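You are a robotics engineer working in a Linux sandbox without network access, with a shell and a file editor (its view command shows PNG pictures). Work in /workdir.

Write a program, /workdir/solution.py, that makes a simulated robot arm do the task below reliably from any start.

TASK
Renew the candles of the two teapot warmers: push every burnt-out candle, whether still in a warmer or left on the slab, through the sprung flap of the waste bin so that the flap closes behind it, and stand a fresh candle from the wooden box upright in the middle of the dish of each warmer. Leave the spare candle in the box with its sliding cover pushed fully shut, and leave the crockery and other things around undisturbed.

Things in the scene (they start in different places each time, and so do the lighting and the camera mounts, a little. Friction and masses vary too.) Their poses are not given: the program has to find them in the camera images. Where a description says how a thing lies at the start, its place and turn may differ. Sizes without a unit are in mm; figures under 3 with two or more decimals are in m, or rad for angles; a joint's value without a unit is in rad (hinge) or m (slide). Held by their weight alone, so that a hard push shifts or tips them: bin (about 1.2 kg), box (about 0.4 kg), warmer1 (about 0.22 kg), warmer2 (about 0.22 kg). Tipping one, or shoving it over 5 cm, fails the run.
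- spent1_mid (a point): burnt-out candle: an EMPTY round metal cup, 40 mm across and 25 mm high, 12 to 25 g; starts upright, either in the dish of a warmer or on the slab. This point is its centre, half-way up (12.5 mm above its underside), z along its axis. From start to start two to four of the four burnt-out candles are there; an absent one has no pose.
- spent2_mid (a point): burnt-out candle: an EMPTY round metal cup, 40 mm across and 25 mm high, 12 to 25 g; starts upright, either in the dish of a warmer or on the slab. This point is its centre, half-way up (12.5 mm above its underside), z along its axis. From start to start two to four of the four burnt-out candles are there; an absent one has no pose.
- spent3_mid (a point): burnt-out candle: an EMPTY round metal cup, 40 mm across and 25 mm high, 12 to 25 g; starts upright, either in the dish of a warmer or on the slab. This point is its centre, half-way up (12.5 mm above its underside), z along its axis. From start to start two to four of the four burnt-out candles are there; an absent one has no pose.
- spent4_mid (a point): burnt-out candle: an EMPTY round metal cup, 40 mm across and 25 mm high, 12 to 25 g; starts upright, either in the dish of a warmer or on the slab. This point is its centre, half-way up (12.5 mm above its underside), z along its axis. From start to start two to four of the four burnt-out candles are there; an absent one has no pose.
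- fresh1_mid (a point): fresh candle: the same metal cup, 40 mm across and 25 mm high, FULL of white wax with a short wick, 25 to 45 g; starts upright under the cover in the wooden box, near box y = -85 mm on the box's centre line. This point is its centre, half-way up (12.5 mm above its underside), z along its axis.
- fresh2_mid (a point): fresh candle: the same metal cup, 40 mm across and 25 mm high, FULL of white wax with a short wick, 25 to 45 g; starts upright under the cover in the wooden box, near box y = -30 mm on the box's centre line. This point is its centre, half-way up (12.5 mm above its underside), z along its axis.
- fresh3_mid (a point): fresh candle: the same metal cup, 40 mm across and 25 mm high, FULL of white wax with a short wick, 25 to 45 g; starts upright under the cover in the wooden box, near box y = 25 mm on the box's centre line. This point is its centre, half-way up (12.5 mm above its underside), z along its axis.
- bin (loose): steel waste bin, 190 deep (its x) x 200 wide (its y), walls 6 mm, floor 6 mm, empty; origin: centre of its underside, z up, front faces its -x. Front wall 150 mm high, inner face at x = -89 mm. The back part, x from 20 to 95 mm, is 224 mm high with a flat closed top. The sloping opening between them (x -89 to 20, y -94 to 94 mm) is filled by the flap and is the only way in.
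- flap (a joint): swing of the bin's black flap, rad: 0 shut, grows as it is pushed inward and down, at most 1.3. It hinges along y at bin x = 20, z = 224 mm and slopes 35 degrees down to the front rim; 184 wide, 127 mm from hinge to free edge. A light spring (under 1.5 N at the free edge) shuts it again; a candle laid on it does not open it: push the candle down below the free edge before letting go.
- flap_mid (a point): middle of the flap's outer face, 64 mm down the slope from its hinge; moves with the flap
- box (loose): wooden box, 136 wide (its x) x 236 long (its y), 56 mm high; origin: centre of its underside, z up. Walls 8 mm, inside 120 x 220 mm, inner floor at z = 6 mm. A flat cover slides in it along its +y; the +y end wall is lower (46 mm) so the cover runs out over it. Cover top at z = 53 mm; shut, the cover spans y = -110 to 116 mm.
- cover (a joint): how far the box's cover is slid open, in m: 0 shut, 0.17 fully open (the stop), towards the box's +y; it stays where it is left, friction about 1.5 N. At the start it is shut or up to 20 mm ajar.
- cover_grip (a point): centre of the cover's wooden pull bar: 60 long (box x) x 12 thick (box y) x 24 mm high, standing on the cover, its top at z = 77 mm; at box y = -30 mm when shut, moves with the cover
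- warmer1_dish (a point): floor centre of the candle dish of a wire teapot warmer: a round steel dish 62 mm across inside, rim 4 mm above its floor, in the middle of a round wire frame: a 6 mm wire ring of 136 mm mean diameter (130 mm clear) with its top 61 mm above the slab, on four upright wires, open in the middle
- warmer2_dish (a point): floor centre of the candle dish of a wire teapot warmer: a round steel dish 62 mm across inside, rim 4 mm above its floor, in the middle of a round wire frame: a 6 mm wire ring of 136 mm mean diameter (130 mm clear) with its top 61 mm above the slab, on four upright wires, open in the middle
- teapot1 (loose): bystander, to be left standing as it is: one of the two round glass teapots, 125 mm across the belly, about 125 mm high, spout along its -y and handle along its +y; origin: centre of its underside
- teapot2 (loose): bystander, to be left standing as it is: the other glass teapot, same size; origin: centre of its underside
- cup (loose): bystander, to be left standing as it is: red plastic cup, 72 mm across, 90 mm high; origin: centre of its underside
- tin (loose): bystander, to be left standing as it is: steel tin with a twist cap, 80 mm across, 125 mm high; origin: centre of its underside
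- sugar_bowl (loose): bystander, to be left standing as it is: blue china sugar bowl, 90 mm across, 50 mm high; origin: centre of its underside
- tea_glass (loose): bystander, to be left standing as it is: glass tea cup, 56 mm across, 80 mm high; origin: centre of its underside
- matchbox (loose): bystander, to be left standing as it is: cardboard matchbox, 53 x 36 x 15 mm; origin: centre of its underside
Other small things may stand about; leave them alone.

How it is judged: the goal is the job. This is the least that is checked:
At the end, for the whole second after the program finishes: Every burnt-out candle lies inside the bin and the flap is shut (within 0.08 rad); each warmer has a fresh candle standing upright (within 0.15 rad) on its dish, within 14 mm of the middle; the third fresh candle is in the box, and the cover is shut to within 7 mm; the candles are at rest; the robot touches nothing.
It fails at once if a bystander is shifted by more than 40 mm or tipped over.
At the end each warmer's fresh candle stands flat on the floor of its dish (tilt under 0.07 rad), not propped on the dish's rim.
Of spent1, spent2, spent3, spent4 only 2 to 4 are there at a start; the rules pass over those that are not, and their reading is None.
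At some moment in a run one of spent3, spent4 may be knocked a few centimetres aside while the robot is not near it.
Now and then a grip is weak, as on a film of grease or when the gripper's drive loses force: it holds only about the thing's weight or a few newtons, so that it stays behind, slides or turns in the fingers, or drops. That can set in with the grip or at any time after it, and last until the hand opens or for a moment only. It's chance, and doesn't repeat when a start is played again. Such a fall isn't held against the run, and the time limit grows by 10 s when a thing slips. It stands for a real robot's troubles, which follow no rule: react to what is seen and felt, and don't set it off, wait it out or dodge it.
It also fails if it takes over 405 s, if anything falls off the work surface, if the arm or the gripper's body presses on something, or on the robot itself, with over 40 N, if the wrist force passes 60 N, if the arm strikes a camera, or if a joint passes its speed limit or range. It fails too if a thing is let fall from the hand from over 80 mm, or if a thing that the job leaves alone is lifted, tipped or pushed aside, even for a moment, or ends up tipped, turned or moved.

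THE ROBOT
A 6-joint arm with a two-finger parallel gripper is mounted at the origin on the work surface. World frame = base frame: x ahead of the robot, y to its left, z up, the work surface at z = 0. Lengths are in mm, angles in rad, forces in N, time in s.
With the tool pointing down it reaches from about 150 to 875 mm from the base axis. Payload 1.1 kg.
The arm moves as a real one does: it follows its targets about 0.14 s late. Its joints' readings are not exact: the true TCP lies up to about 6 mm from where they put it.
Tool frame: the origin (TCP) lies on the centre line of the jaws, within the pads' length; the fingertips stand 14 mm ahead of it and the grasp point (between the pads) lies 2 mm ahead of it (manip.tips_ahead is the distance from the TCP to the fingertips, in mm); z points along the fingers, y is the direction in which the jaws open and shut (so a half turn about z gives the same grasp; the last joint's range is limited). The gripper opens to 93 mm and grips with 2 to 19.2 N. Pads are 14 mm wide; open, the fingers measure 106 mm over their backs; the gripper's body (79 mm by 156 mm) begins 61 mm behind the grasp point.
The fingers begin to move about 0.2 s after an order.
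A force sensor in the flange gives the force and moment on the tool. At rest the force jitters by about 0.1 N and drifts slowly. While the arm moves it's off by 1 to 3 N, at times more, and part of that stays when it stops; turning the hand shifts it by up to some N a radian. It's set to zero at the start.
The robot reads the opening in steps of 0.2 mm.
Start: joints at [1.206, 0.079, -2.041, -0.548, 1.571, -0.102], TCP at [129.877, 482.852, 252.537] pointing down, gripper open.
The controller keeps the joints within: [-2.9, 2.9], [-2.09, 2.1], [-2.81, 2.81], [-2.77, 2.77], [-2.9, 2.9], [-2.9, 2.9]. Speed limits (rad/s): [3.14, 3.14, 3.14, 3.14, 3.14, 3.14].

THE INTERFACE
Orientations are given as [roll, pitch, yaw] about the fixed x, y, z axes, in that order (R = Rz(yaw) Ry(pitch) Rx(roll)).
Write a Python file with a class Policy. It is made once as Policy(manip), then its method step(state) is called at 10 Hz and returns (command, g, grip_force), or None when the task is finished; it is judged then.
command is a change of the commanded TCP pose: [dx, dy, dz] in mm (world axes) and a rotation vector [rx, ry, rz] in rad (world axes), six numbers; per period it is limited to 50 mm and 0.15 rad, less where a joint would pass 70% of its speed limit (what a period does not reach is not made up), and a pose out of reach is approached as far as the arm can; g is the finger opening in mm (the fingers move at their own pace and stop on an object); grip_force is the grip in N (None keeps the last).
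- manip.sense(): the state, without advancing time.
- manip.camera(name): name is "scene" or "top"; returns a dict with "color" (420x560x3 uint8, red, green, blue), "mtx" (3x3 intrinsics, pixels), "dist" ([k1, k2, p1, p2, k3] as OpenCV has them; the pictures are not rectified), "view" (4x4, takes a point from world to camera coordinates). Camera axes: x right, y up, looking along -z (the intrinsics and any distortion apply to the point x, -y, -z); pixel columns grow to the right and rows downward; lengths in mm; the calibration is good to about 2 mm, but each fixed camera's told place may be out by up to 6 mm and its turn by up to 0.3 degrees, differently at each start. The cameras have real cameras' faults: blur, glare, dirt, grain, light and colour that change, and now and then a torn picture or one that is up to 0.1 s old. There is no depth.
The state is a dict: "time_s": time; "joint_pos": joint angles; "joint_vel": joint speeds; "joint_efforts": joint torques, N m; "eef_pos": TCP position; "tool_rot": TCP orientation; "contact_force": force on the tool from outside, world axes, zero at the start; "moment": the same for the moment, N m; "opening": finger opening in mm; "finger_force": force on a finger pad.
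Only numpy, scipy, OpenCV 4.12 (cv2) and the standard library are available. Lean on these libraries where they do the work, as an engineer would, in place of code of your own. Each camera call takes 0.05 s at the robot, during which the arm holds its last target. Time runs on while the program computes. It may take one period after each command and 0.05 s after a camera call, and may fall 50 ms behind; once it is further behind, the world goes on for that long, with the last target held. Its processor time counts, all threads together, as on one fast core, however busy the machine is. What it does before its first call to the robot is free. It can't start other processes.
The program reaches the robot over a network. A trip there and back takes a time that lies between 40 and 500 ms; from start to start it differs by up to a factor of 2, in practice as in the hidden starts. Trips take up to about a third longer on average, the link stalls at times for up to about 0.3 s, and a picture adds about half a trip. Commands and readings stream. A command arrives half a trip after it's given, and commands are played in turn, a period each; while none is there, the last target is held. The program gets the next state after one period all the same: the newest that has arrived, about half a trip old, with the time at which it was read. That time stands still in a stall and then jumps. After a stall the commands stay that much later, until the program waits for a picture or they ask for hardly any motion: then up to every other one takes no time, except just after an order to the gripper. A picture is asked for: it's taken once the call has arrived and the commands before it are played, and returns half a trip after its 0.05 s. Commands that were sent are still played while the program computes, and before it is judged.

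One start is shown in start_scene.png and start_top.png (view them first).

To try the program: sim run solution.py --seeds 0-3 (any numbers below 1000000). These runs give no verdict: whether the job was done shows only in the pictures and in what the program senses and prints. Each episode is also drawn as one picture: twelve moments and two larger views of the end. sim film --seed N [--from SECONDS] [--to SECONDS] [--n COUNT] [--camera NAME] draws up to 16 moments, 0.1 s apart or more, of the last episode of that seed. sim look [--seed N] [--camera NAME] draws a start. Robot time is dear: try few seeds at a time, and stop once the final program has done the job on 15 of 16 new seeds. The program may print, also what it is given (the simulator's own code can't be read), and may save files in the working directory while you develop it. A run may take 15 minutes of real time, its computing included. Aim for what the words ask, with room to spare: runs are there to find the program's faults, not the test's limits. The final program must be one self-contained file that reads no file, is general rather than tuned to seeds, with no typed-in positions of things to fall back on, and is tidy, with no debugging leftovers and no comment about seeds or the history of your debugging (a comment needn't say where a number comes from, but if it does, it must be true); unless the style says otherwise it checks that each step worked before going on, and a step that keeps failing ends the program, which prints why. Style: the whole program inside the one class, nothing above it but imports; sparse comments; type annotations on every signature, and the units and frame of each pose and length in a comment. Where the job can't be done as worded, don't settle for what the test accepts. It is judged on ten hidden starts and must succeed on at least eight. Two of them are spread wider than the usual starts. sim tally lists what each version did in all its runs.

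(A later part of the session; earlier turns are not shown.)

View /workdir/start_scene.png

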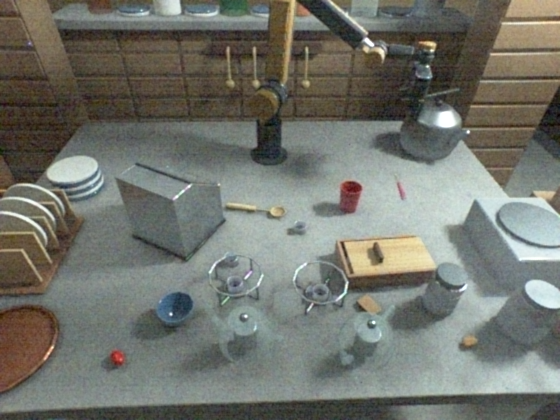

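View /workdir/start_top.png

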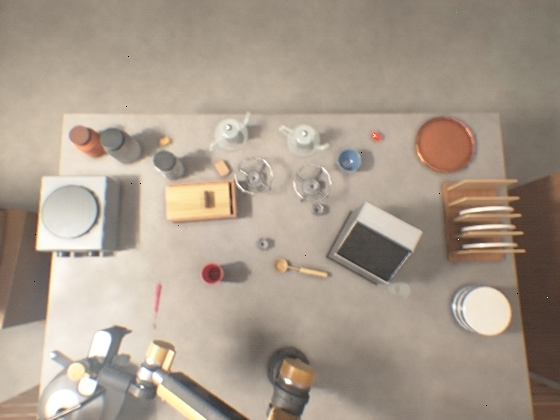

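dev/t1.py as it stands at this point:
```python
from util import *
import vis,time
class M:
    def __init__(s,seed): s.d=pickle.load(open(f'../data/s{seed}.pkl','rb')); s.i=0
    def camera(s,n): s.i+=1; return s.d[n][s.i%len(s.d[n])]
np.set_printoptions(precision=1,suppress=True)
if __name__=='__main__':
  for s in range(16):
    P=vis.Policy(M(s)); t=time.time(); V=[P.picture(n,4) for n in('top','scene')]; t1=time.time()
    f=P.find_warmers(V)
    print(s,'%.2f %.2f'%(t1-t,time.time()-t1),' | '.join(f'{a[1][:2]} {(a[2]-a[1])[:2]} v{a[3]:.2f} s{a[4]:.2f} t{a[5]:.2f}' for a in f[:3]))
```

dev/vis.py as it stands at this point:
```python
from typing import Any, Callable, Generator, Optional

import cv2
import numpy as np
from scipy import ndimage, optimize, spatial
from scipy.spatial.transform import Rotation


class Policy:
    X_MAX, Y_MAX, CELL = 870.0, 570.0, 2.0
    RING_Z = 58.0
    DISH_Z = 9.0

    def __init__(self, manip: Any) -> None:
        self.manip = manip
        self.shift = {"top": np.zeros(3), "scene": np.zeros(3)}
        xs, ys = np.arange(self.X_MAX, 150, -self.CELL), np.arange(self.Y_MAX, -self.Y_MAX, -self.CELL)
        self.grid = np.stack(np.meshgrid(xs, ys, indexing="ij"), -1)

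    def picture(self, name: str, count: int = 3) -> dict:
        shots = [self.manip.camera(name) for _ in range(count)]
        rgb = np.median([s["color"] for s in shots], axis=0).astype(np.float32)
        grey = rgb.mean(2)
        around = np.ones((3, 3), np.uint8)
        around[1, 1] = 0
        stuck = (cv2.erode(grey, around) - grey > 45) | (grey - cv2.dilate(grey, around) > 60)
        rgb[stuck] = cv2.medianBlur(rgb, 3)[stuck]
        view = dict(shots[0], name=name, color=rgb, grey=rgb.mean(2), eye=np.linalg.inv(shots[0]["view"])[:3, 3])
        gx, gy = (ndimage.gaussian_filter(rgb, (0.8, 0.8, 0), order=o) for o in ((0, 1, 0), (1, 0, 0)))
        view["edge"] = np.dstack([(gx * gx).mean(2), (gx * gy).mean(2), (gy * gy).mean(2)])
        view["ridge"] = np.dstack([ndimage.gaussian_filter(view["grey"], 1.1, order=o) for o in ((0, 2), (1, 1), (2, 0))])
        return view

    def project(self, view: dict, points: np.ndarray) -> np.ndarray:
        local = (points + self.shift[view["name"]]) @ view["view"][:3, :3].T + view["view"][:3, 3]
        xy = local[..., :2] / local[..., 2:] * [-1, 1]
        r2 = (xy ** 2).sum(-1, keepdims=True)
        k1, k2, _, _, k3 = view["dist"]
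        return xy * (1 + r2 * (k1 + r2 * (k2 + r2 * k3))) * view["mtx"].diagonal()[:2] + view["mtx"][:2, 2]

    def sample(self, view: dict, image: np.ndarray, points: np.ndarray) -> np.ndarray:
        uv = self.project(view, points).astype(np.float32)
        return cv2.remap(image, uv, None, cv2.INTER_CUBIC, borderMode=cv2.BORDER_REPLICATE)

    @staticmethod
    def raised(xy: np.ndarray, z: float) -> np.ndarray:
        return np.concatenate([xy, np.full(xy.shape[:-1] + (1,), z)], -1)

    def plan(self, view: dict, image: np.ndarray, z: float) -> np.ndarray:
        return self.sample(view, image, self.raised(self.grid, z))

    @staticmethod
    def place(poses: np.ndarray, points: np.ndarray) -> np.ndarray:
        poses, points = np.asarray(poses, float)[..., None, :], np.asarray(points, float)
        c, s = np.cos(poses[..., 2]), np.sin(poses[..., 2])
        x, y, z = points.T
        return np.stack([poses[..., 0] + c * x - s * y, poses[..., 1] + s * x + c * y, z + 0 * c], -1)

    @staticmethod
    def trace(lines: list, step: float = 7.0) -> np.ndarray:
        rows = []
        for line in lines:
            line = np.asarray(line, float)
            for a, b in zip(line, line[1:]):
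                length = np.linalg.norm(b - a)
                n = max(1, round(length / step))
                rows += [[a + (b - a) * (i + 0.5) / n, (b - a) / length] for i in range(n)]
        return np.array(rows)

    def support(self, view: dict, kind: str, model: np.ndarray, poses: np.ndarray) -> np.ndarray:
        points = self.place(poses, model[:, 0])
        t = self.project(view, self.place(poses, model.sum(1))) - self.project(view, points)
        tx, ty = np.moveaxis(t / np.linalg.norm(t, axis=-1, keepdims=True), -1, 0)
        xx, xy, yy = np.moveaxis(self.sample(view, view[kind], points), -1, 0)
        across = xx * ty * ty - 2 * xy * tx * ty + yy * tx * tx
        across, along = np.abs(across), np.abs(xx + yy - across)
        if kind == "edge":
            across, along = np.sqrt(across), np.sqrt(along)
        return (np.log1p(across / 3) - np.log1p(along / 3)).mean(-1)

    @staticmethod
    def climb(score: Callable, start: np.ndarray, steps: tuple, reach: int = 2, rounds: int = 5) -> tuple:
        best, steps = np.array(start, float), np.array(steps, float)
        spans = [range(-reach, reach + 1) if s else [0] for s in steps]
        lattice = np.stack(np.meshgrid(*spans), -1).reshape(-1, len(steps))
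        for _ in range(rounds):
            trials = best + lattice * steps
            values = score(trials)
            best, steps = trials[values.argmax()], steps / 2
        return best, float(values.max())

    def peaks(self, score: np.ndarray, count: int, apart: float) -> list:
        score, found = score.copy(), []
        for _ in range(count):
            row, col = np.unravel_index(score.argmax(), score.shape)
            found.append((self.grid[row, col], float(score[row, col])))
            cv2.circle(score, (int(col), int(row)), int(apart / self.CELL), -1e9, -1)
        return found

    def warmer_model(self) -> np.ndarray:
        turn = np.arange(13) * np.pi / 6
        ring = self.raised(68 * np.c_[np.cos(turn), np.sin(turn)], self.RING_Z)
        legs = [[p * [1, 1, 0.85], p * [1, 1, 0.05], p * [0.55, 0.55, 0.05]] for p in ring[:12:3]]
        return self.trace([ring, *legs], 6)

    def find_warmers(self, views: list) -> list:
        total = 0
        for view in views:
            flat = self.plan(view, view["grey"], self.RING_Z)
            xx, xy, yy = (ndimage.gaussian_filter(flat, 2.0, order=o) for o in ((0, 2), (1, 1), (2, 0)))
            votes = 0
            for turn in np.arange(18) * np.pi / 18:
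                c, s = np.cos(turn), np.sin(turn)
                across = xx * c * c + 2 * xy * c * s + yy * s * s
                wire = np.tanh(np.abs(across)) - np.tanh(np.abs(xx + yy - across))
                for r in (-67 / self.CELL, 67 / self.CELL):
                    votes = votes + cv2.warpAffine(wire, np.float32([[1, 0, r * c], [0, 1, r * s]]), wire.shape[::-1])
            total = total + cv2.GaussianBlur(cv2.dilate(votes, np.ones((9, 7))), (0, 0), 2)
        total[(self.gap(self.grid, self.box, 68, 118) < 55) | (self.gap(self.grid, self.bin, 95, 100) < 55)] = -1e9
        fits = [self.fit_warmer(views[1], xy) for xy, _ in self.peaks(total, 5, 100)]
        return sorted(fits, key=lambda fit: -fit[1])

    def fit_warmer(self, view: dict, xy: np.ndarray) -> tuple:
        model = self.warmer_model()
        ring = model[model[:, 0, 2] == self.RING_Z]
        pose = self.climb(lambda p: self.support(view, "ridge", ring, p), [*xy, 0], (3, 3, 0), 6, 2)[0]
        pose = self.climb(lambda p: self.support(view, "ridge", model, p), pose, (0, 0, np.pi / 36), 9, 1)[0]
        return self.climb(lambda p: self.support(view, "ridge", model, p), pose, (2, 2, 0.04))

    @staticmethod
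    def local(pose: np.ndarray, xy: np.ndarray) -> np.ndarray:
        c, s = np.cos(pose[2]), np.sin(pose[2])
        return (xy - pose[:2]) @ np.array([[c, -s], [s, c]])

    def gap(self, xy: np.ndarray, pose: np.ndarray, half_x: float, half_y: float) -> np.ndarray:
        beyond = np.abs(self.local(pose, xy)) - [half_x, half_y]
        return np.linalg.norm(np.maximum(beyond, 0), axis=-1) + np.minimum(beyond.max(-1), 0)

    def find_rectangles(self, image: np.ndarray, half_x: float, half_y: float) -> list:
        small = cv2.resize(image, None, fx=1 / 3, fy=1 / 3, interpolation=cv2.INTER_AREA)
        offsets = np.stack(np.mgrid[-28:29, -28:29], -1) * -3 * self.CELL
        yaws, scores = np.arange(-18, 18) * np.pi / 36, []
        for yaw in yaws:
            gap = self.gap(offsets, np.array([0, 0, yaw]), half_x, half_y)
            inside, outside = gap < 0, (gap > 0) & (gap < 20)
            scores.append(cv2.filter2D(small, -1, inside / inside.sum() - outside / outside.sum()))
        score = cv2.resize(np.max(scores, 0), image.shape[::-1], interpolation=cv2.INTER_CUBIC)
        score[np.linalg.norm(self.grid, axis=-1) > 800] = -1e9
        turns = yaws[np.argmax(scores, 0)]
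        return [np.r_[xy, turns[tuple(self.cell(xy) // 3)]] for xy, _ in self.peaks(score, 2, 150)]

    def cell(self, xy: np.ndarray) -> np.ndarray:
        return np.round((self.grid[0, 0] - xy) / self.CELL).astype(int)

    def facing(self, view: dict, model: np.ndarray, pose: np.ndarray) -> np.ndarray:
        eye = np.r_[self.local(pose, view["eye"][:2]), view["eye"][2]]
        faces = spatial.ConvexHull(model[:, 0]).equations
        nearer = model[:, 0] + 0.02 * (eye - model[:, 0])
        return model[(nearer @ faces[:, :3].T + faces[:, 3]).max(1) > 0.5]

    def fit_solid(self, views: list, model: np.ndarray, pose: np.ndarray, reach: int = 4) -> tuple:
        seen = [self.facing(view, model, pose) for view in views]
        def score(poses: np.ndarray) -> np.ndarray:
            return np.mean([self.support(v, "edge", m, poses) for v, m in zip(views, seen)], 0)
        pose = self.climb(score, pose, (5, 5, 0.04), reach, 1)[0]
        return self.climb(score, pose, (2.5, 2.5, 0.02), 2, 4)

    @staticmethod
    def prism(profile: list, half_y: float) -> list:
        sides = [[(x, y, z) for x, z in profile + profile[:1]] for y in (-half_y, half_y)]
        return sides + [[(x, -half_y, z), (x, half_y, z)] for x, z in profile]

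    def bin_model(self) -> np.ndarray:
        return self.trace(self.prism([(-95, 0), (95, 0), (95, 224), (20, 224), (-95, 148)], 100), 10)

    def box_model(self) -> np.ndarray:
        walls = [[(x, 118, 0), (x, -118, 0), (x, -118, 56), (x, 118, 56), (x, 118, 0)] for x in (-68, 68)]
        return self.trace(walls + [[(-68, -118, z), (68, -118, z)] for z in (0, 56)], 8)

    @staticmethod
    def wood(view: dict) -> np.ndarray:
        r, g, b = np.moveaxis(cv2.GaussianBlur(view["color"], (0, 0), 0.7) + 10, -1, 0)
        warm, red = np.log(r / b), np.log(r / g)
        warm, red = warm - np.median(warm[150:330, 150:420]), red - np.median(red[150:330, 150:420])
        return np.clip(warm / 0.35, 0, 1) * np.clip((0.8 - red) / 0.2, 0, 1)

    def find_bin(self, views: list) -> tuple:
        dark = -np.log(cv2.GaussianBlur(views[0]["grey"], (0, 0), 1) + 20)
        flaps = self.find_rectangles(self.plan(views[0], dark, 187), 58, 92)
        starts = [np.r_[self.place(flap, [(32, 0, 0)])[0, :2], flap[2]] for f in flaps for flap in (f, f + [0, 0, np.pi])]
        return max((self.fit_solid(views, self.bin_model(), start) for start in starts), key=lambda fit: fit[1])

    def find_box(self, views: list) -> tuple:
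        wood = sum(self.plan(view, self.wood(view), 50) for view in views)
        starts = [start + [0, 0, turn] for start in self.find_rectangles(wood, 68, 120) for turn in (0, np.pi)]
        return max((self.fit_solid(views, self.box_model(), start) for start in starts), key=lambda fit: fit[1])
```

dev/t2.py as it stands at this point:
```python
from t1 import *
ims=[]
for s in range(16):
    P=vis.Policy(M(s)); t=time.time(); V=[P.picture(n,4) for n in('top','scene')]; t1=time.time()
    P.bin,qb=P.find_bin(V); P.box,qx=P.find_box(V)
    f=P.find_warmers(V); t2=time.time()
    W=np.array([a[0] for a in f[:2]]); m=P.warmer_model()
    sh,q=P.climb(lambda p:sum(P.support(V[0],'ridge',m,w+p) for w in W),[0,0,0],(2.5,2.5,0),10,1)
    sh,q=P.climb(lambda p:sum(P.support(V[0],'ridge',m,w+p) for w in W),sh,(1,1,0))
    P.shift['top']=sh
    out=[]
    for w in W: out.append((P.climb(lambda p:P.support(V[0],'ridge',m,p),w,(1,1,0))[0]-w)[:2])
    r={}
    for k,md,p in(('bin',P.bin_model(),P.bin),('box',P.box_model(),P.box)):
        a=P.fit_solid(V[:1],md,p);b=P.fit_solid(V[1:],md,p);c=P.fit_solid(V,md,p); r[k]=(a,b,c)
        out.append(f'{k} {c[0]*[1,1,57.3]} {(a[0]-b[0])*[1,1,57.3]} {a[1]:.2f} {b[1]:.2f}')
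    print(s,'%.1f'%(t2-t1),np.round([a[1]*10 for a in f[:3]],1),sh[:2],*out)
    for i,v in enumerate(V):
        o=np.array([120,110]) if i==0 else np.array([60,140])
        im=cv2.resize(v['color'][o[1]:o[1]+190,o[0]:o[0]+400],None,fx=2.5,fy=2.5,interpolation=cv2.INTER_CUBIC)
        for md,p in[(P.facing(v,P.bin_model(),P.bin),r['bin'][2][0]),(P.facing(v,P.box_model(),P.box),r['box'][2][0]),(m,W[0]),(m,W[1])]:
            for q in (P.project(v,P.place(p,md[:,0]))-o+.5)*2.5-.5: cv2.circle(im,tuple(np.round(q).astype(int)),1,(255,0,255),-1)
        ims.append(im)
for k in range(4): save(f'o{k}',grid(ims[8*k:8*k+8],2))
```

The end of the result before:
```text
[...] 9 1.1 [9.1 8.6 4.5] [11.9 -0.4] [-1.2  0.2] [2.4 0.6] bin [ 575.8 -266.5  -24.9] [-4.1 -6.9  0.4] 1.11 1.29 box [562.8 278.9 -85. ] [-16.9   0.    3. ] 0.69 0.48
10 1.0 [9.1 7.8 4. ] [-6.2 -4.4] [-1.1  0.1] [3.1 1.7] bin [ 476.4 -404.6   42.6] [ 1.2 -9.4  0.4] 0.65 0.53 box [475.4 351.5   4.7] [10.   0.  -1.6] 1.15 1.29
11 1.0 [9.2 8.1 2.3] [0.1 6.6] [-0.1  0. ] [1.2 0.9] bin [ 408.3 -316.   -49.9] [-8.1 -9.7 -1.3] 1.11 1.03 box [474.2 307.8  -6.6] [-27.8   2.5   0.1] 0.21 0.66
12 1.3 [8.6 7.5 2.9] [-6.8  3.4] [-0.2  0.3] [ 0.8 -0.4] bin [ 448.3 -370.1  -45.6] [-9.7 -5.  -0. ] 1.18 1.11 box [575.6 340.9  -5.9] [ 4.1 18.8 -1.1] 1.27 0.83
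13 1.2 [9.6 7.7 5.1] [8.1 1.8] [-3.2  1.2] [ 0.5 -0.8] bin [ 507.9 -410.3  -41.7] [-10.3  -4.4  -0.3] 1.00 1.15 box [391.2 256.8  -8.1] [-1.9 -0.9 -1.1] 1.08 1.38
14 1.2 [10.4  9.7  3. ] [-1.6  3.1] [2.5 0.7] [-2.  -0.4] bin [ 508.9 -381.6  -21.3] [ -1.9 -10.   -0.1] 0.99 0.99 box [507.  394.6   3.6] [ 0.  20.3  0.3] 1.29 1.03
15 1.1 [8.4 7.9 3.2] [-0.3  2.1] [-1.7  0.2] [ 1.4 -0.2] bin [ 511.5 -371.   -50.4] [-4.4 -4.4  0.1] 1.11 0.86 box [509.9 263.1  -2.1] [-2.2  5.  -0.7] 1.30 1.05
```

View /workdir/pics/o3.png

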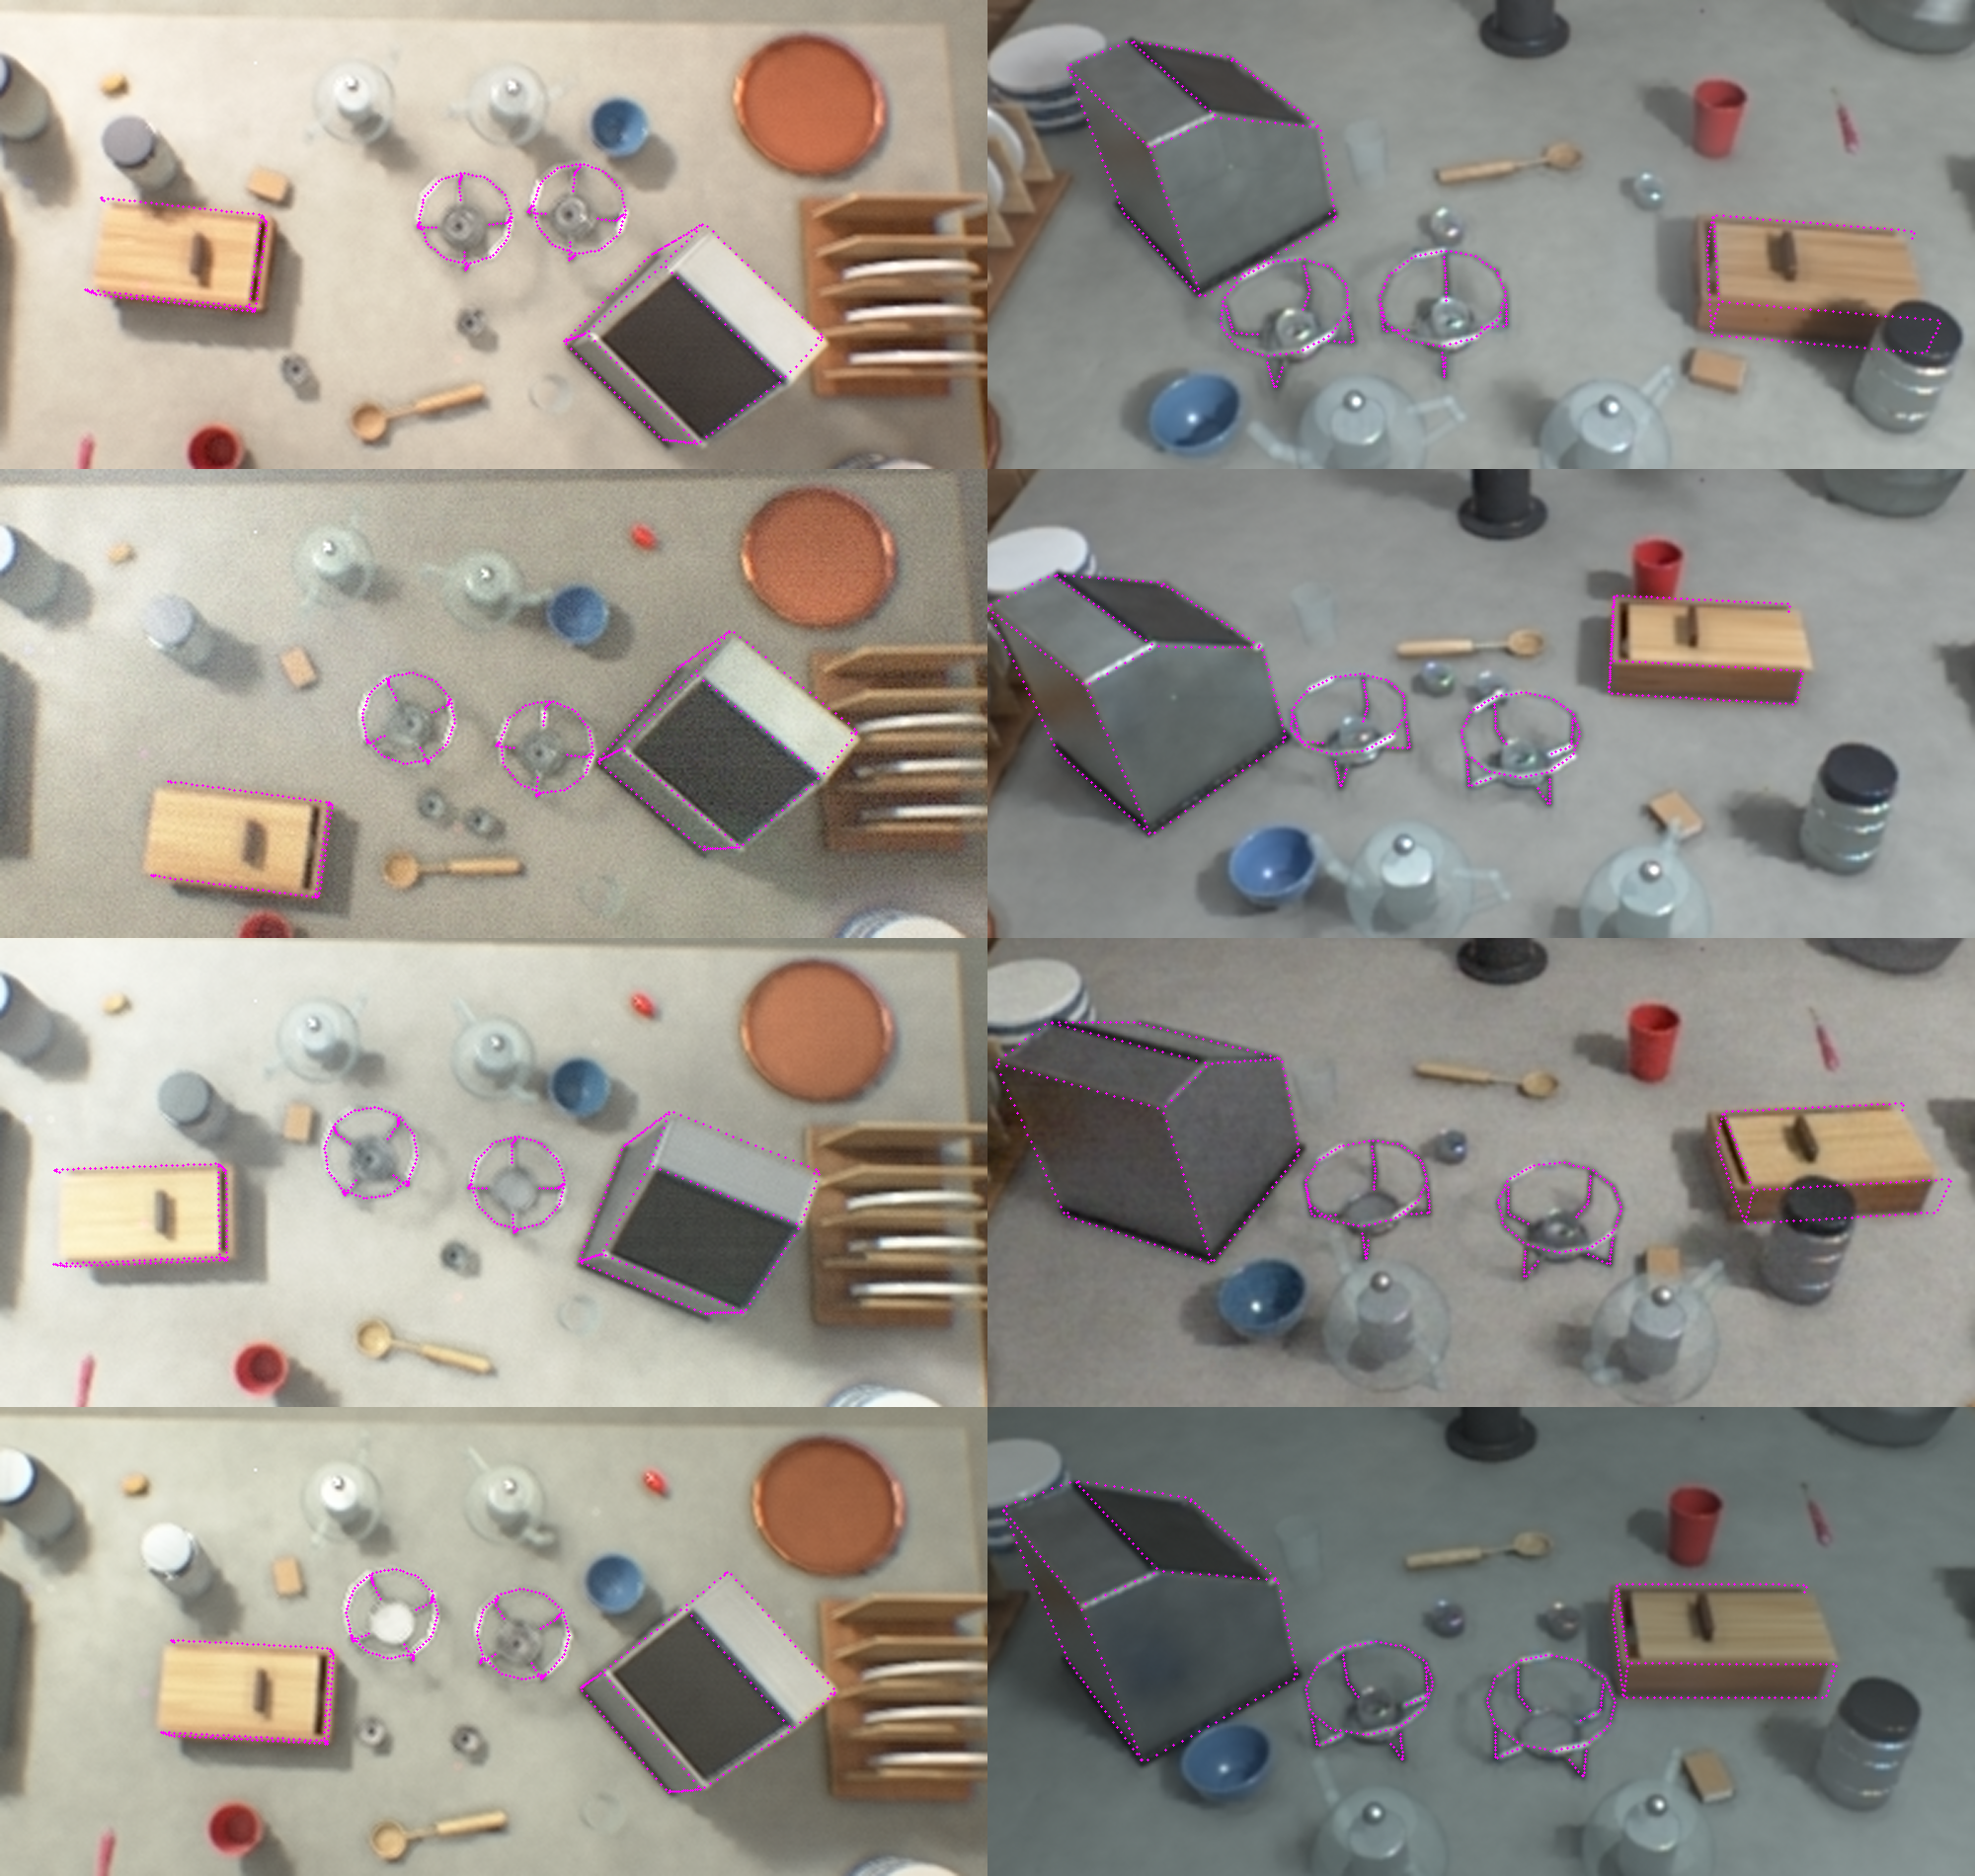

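```bash
cd /workdir/dev; python3 - <<'E'
s=open('vis.py').read()
a=s.index("        gx, gy = (ndi"); b=s.index('        view["ridge"]')
s=s[:a]+'''        red, green, blue = np.moveaxis(cv2.GaussianBlur(rgb, (0, 0), 0.7) + 10, -1, 0)
        warm, ruddy = (c - np.median(c[150:330, 150:420]) for c in (np.log(red / blue), np.log(red / green)))
        view["wood"] = np.clip(warm / 0.6, 0, 1) * np.clip((0.8 - ruddy) / 0.2, 0, 1)
        view["edge"], view["tint"] = self.tensor(view["grey"], 0.8), self.tensor(view["wood"] * 100, 0.6)
        view["coarse"] = self.tensor(view["grey"] * 3, 2.2)
'''+s[b:]
s=s.replace('''    def project(''','''    @staticmethod
    def tensor(image: np.ndarray, sigma: float) -> np.ndarray:
        gx, gy = (ndimage.gaussian_filter(image, sigma, order=o) for o in ((0, 1), (1, 0)))
        return np.dstack([gx * gx, gx * gy, gy * gy])

    def project(''').replace('if kind == "edge":','if kind != "ridge":')
a=s.index("    def find_rectangles"); b=s.index("    def cell")
s=s[:a]+s[b:]
a=s.index("    def fit_solid"); b=s.index("    @staticmethod\n    def prism")
s=s[:a]+'''    def fit_solid(self, views: list, kind: str, model: np.ndarray, pose: np.ndarray, steps: tuple, reach: int, rounds: int) -> tuple:
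        seen = [self.facing(view, model, pose) for view in views]
        return self.climb(lambda p: np.mean([self.support(v, kind, m, p) for v, m in zip(views, seen)], 0),
                          pose, steps, reach, rounds)

'''+s[b:]
a=s.index("    @staticmethod\n    def wood")
s=s[:a]+'''    def blobs(self, image: np.ndarray, count: int) -> list:
        score = cv2.GaussianBlur(image, (0, 0), 40 / self.CELL)
        radius = np.linalg.norm(self.grid, axis=-1)
        score[(radius > 800) | (self.grid[..., 0] < 270)] = -1e9
        return [xy for xy, _ in self.peaks(score, count, 200)]

    def find_bin(self, views: list) -> tuple:
        model, fits = self.bin_model(), []
        for xy in self.blobs(self.plan(views[0], -views[0]["grey"], 187), 3):
            for yaw in np.arange(24) * np.pi / 12:
                start = np.r_[self.place([*xy, yaw], [(35, 0, 0)])[0, :2], yaw]
                fits.append(self.fit_solid(views, "coarse", model[::3], start, (12, 12, 0), 4, 1))
        best = sorted(fits, key=lambda fit: -fit[1])[:4]
        best = [self.fit_solid(views, "coarse", model, pose, (6, 6, 0.06), 2, 2) for pose, _ in best]
        return max((self.fit_solid(views, "edge", model, pose, (3, 3, 0.02), 2, 4) for pose, _ in best), key=lambda fit: fit[1])

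    def find_box(self, views: list) -> tuple:
        model, fits = self.box_model(), []
        for xy in self.blobs(sum(self.plan(view, view["wood"], 45) for view in views), 2):
            for yaw in np.arange(36) * np.pi / 18:
                fits.append(self.fit_solid(views, "tint", model[::2], np.r_[xy, yaw], (6, 6, 0), 4, 1))
        best = sorted(fits, key=lambda fit: -fit[1])[:6]
        best = [self.fit_solid(views, "tint", model, pose, (4, 4, 0.04), 2, 4)[0] for pose, _ in best]
        return max(((pose, *self.find_cover(views, pose, 26)) for pose in best), key=lambda fit: fit[2])

    def find_cover(self, views: list, box: np.ndarray, most: float = 175) -> tuple:
        slides = np.arange(-6, most, 0.5)
        poses = np.c_[self.place(box, np.outer(slides, [0, 1, 0]))[:, :2], np.full(len(slides), box[2])]
        end = self.trace([[(-55, 116, 52), (55, 116, 52)]], 4)
        bar = self.trace([[(-26, -24, 77), (26, -24, 77)]], 4)
        score = 0
        for view in views:
            spots = self.place(poses, [(x, y, z) for y, z in ((-30, 75), (-12, 53)) for x in range(-24, 25, 6)])
            shade = np.log(self.sample(view, view["grey"], spots) + 10).reshape(len(slides), 2, -1).mean(2)
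            score = score + 2 * np.minimum(shade[:, 1] - shade[:, 0], 0.4) + self.support(view, "tint", self.box_model(), box[None])
            score = score + (self.support(view, "edge", np.r_[end, bar], poses) + self.support(view, "tint", end, poses)) / 2
        return slides[score.argmax()], score.max() / len(views)
'''
open('vis.py','w').write(s)
E
cat > t2.py <<'E'
from t1 import *
ims=[]
for s in range(16):
    P=vis.Policy(M(s)); t=time.time(); V=[P.picture(n,4) for n in('top','scene')]; t1=time.time()
    P.bin,qb=P.find_bin(V); P.box,d,qx=P.find_box(V)
    f=P.find_warmers(V); t2=time.time()
    W=np.array([a[0] for a in f[:2]]); m=P.warmer_model()
    sh,q=P.climb(lambda p:sum(P.support(V[0],'ridge',m,w+p) for w in W),[0,0,0],(2.5,2.5,0),10,1)
    sh,q=P.climb(lambda p:sum(P.support(V[0],'ridge',m,w+p) for w in W),sh,(1,1,0))
    P.shift['top']=sh
    out=[]
    r={}
    for k,kind,md,p in(('bin','edge',P.bin_model(),P.bin),('box','tint',P.box_model(),P.box)):
        F=lambda v:P.fit_solid(v,kind,md,p,(3,3,.02),3,4)
        a=F(V[:1]);b=F(V[1:]);c=F(V); r[k]=(a,b,c)
        out.append(f'{k} {c[0]*[1,1,57.3]} {(a[0]-b[0])*[1,1,57.3]} {a[1]:.2f} {b[1]:.2f}')
    print(s,'%.1f'%(t2-t1),*out,[float(P.find_cover(v,r['box'][i][0])[0]) for i,v in enumerate((V[:1],V[1:],V))],'%.2f'%qx)
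    for i,v in enumerate(V):
        p=r['box'][i][0]; d=P.find_cover([v],p)[0]
        o=(P.project(v,np.r_[p[:2],40])-[60,35]).astype(int)
        im=cv2.resize(v['color'][o[1]:o[1]+70,o[0]:o[0]+120],None,fx=4,fy=4,interpolation=cv2.INTER_CUBIC)
        cov=P.trace([[(-55,116+d,52),(55,116+d,52)],[(-26,-24+d,77),(26,-24+d,77)]])
        for md in[P.facing(v,P.box_model(),P.box),cov]:
            for q in (P.project(v,P.place(p,md[:,0]))-o+.5)*4-.5: cv2.circle(im,tuple(np.round(q).astype(int)),1,(0,0,255),-1)
        ims.append(im)
save('o0',grid(ims,4))
E
OMP_NUM_THREADS=1 python3 t2.py
```

View /workdir/pics/o0.png

```text
0 1.2 bin [ 538.9 -384.2  308.6] [-4.5  1.1  0.7] 1.18 1.10 box [553.  254.6   2.7] [ 0.  -1.1  0.1] 0.93 1.13 [19.5, 21.5, 19.5] 2.40
1 1.2 bin [ 406.6 -411.8  341.5] [ 5.6 -6.4  1.7] 1.15 1.07 box [394.4 293.5 359.3] [-1.5 -9.8  0. ] 0.96 1.10 [14.5, 4.5, 14.5] 2.29
2 1.2 bin [ 558.9 -378.4  311.2] [-2.2 -6.8 -0.7] 1.00 1.06 box [474.8 287.4 353.3] [ 1.5 -0.8 -0.4] 1.32 1.14 [19.0, 14.0, 15.5] 2.91
3 1.2 bin [ 488.4 -323.4  327.6] [ 0.  -9.   0.4] 1.00 1.04 box [482.  276.8 355.2] [ 3.  -0.4  0.1] 1.17 1.20 [9.0, 5.0, 6.0] 2.81
4 1.3 bin [ 470.7 -399.2  310.6] [ 0.8  1.9 -1.3] 1.08 1.14 box [494.9 164.2  -4. ] [ 5.6 -5.2 -1.7] 1.27 1.00 [12.5, 9.5, 11.5] 2.91
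5 1.3 bin [ 446.  -401.5  317.5] [-3.4  3.4 -1. ] 1.09 1.03 box [396.2 335.8 353.5] [ 4.9 16.5 -1.1] 0.83 1.11 [-2.5, 15.5, 14.0] 2.56
6 1.3 bin [ 461.2 -426.   321.6] [ 3.  -4.5 -0.1] 1.06 1.06 box [460.9 308.9 357.8] [-3.4 -5.6 -0.4] 0.99 0.97 [8.5, 4.0, 6.5] 2.65
7 1.3 bin [ 439.7 -428.1  315.3] [ 3.4  0.  -0.1] 1.08 0.96 box [475.9 300.6   4.1] [-5.2 -2.2  0.3] 1.28 0.52 [6.5, 6.0, 5.5] 2.48
8 1.3 bin [ 486.8 -371.9  335.9] [ 6.4 -7.1  1.1] 1.08 1.01 box [505.5 286.   -1.4] [-4.1 -3.   0.4] 1.10 0.99 [23.0, 16.5, 19.5] 2.50
9 1.3 bin [ 575.7 -266.4  335.1] [-4.5 -6.8  0.4] 1.11 1.30 box [510.1 305.5   6.3] [-10.9  -1.9   0.1] 0.65 0.79 [9.0, 12.5, 9.5] 1.94
10 1.2 bin [ 471.4 -403.2  313.4] [ 1.1 -1.1 -0.4] 1.11 1.03 box [479.4 345.4   4.3] [ 4.5  0.4 -0.4] 1.16 0.68 [14.0, 14.0, 14.5] 2.50
11 1.2 bin [ 408.  -316.   310.2] [-8.2 -9.8 -1.3] 1.12 1.04 box [418.  308.8  -5.2] [-9.   1.9 -1.1] 0.46 1.18 [-6.0, 4.0, -1.5] 1.93
12 1.3 bin [ 445.7 -372.4  314.3] [-9.8 -4.9  0. ] 1.18 1.12 box [567.9 318.6 353.8] [-2.2 -1.1 -0.1] 1.13 0.83 [17.0, 13.0, 14.0] 2.27
13 1.3 bin [ 507.6 -410.   318.3] [-10.5  -4.9  -0.1] 1.01 1.16 box [388.  253.2  -7.2] [-6.   0.4 -0.9] 0.98 1.15 [21.5, 19.5, 20.0] 2.75
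14 1.3 bin [ 508.8 -381.8  338.8] [ 0.4 -3.  -1. ] 0.97 1.00 box [505.6 380.9   3.2] [-1.1 10.9 -0.1] 0.98 0.80 [6.0, 19.0, 5.5] 2.33
15 1.3 bin [ 511.1 -371.6  309.6] [-4.5 -4.1  0. ] 1.11 0.86 box [504.5 252.2  -2.3] [-4.9 -3.4  0.7] 1.15 0.99 [23.5, 18.0, 20.0] 2.74
```

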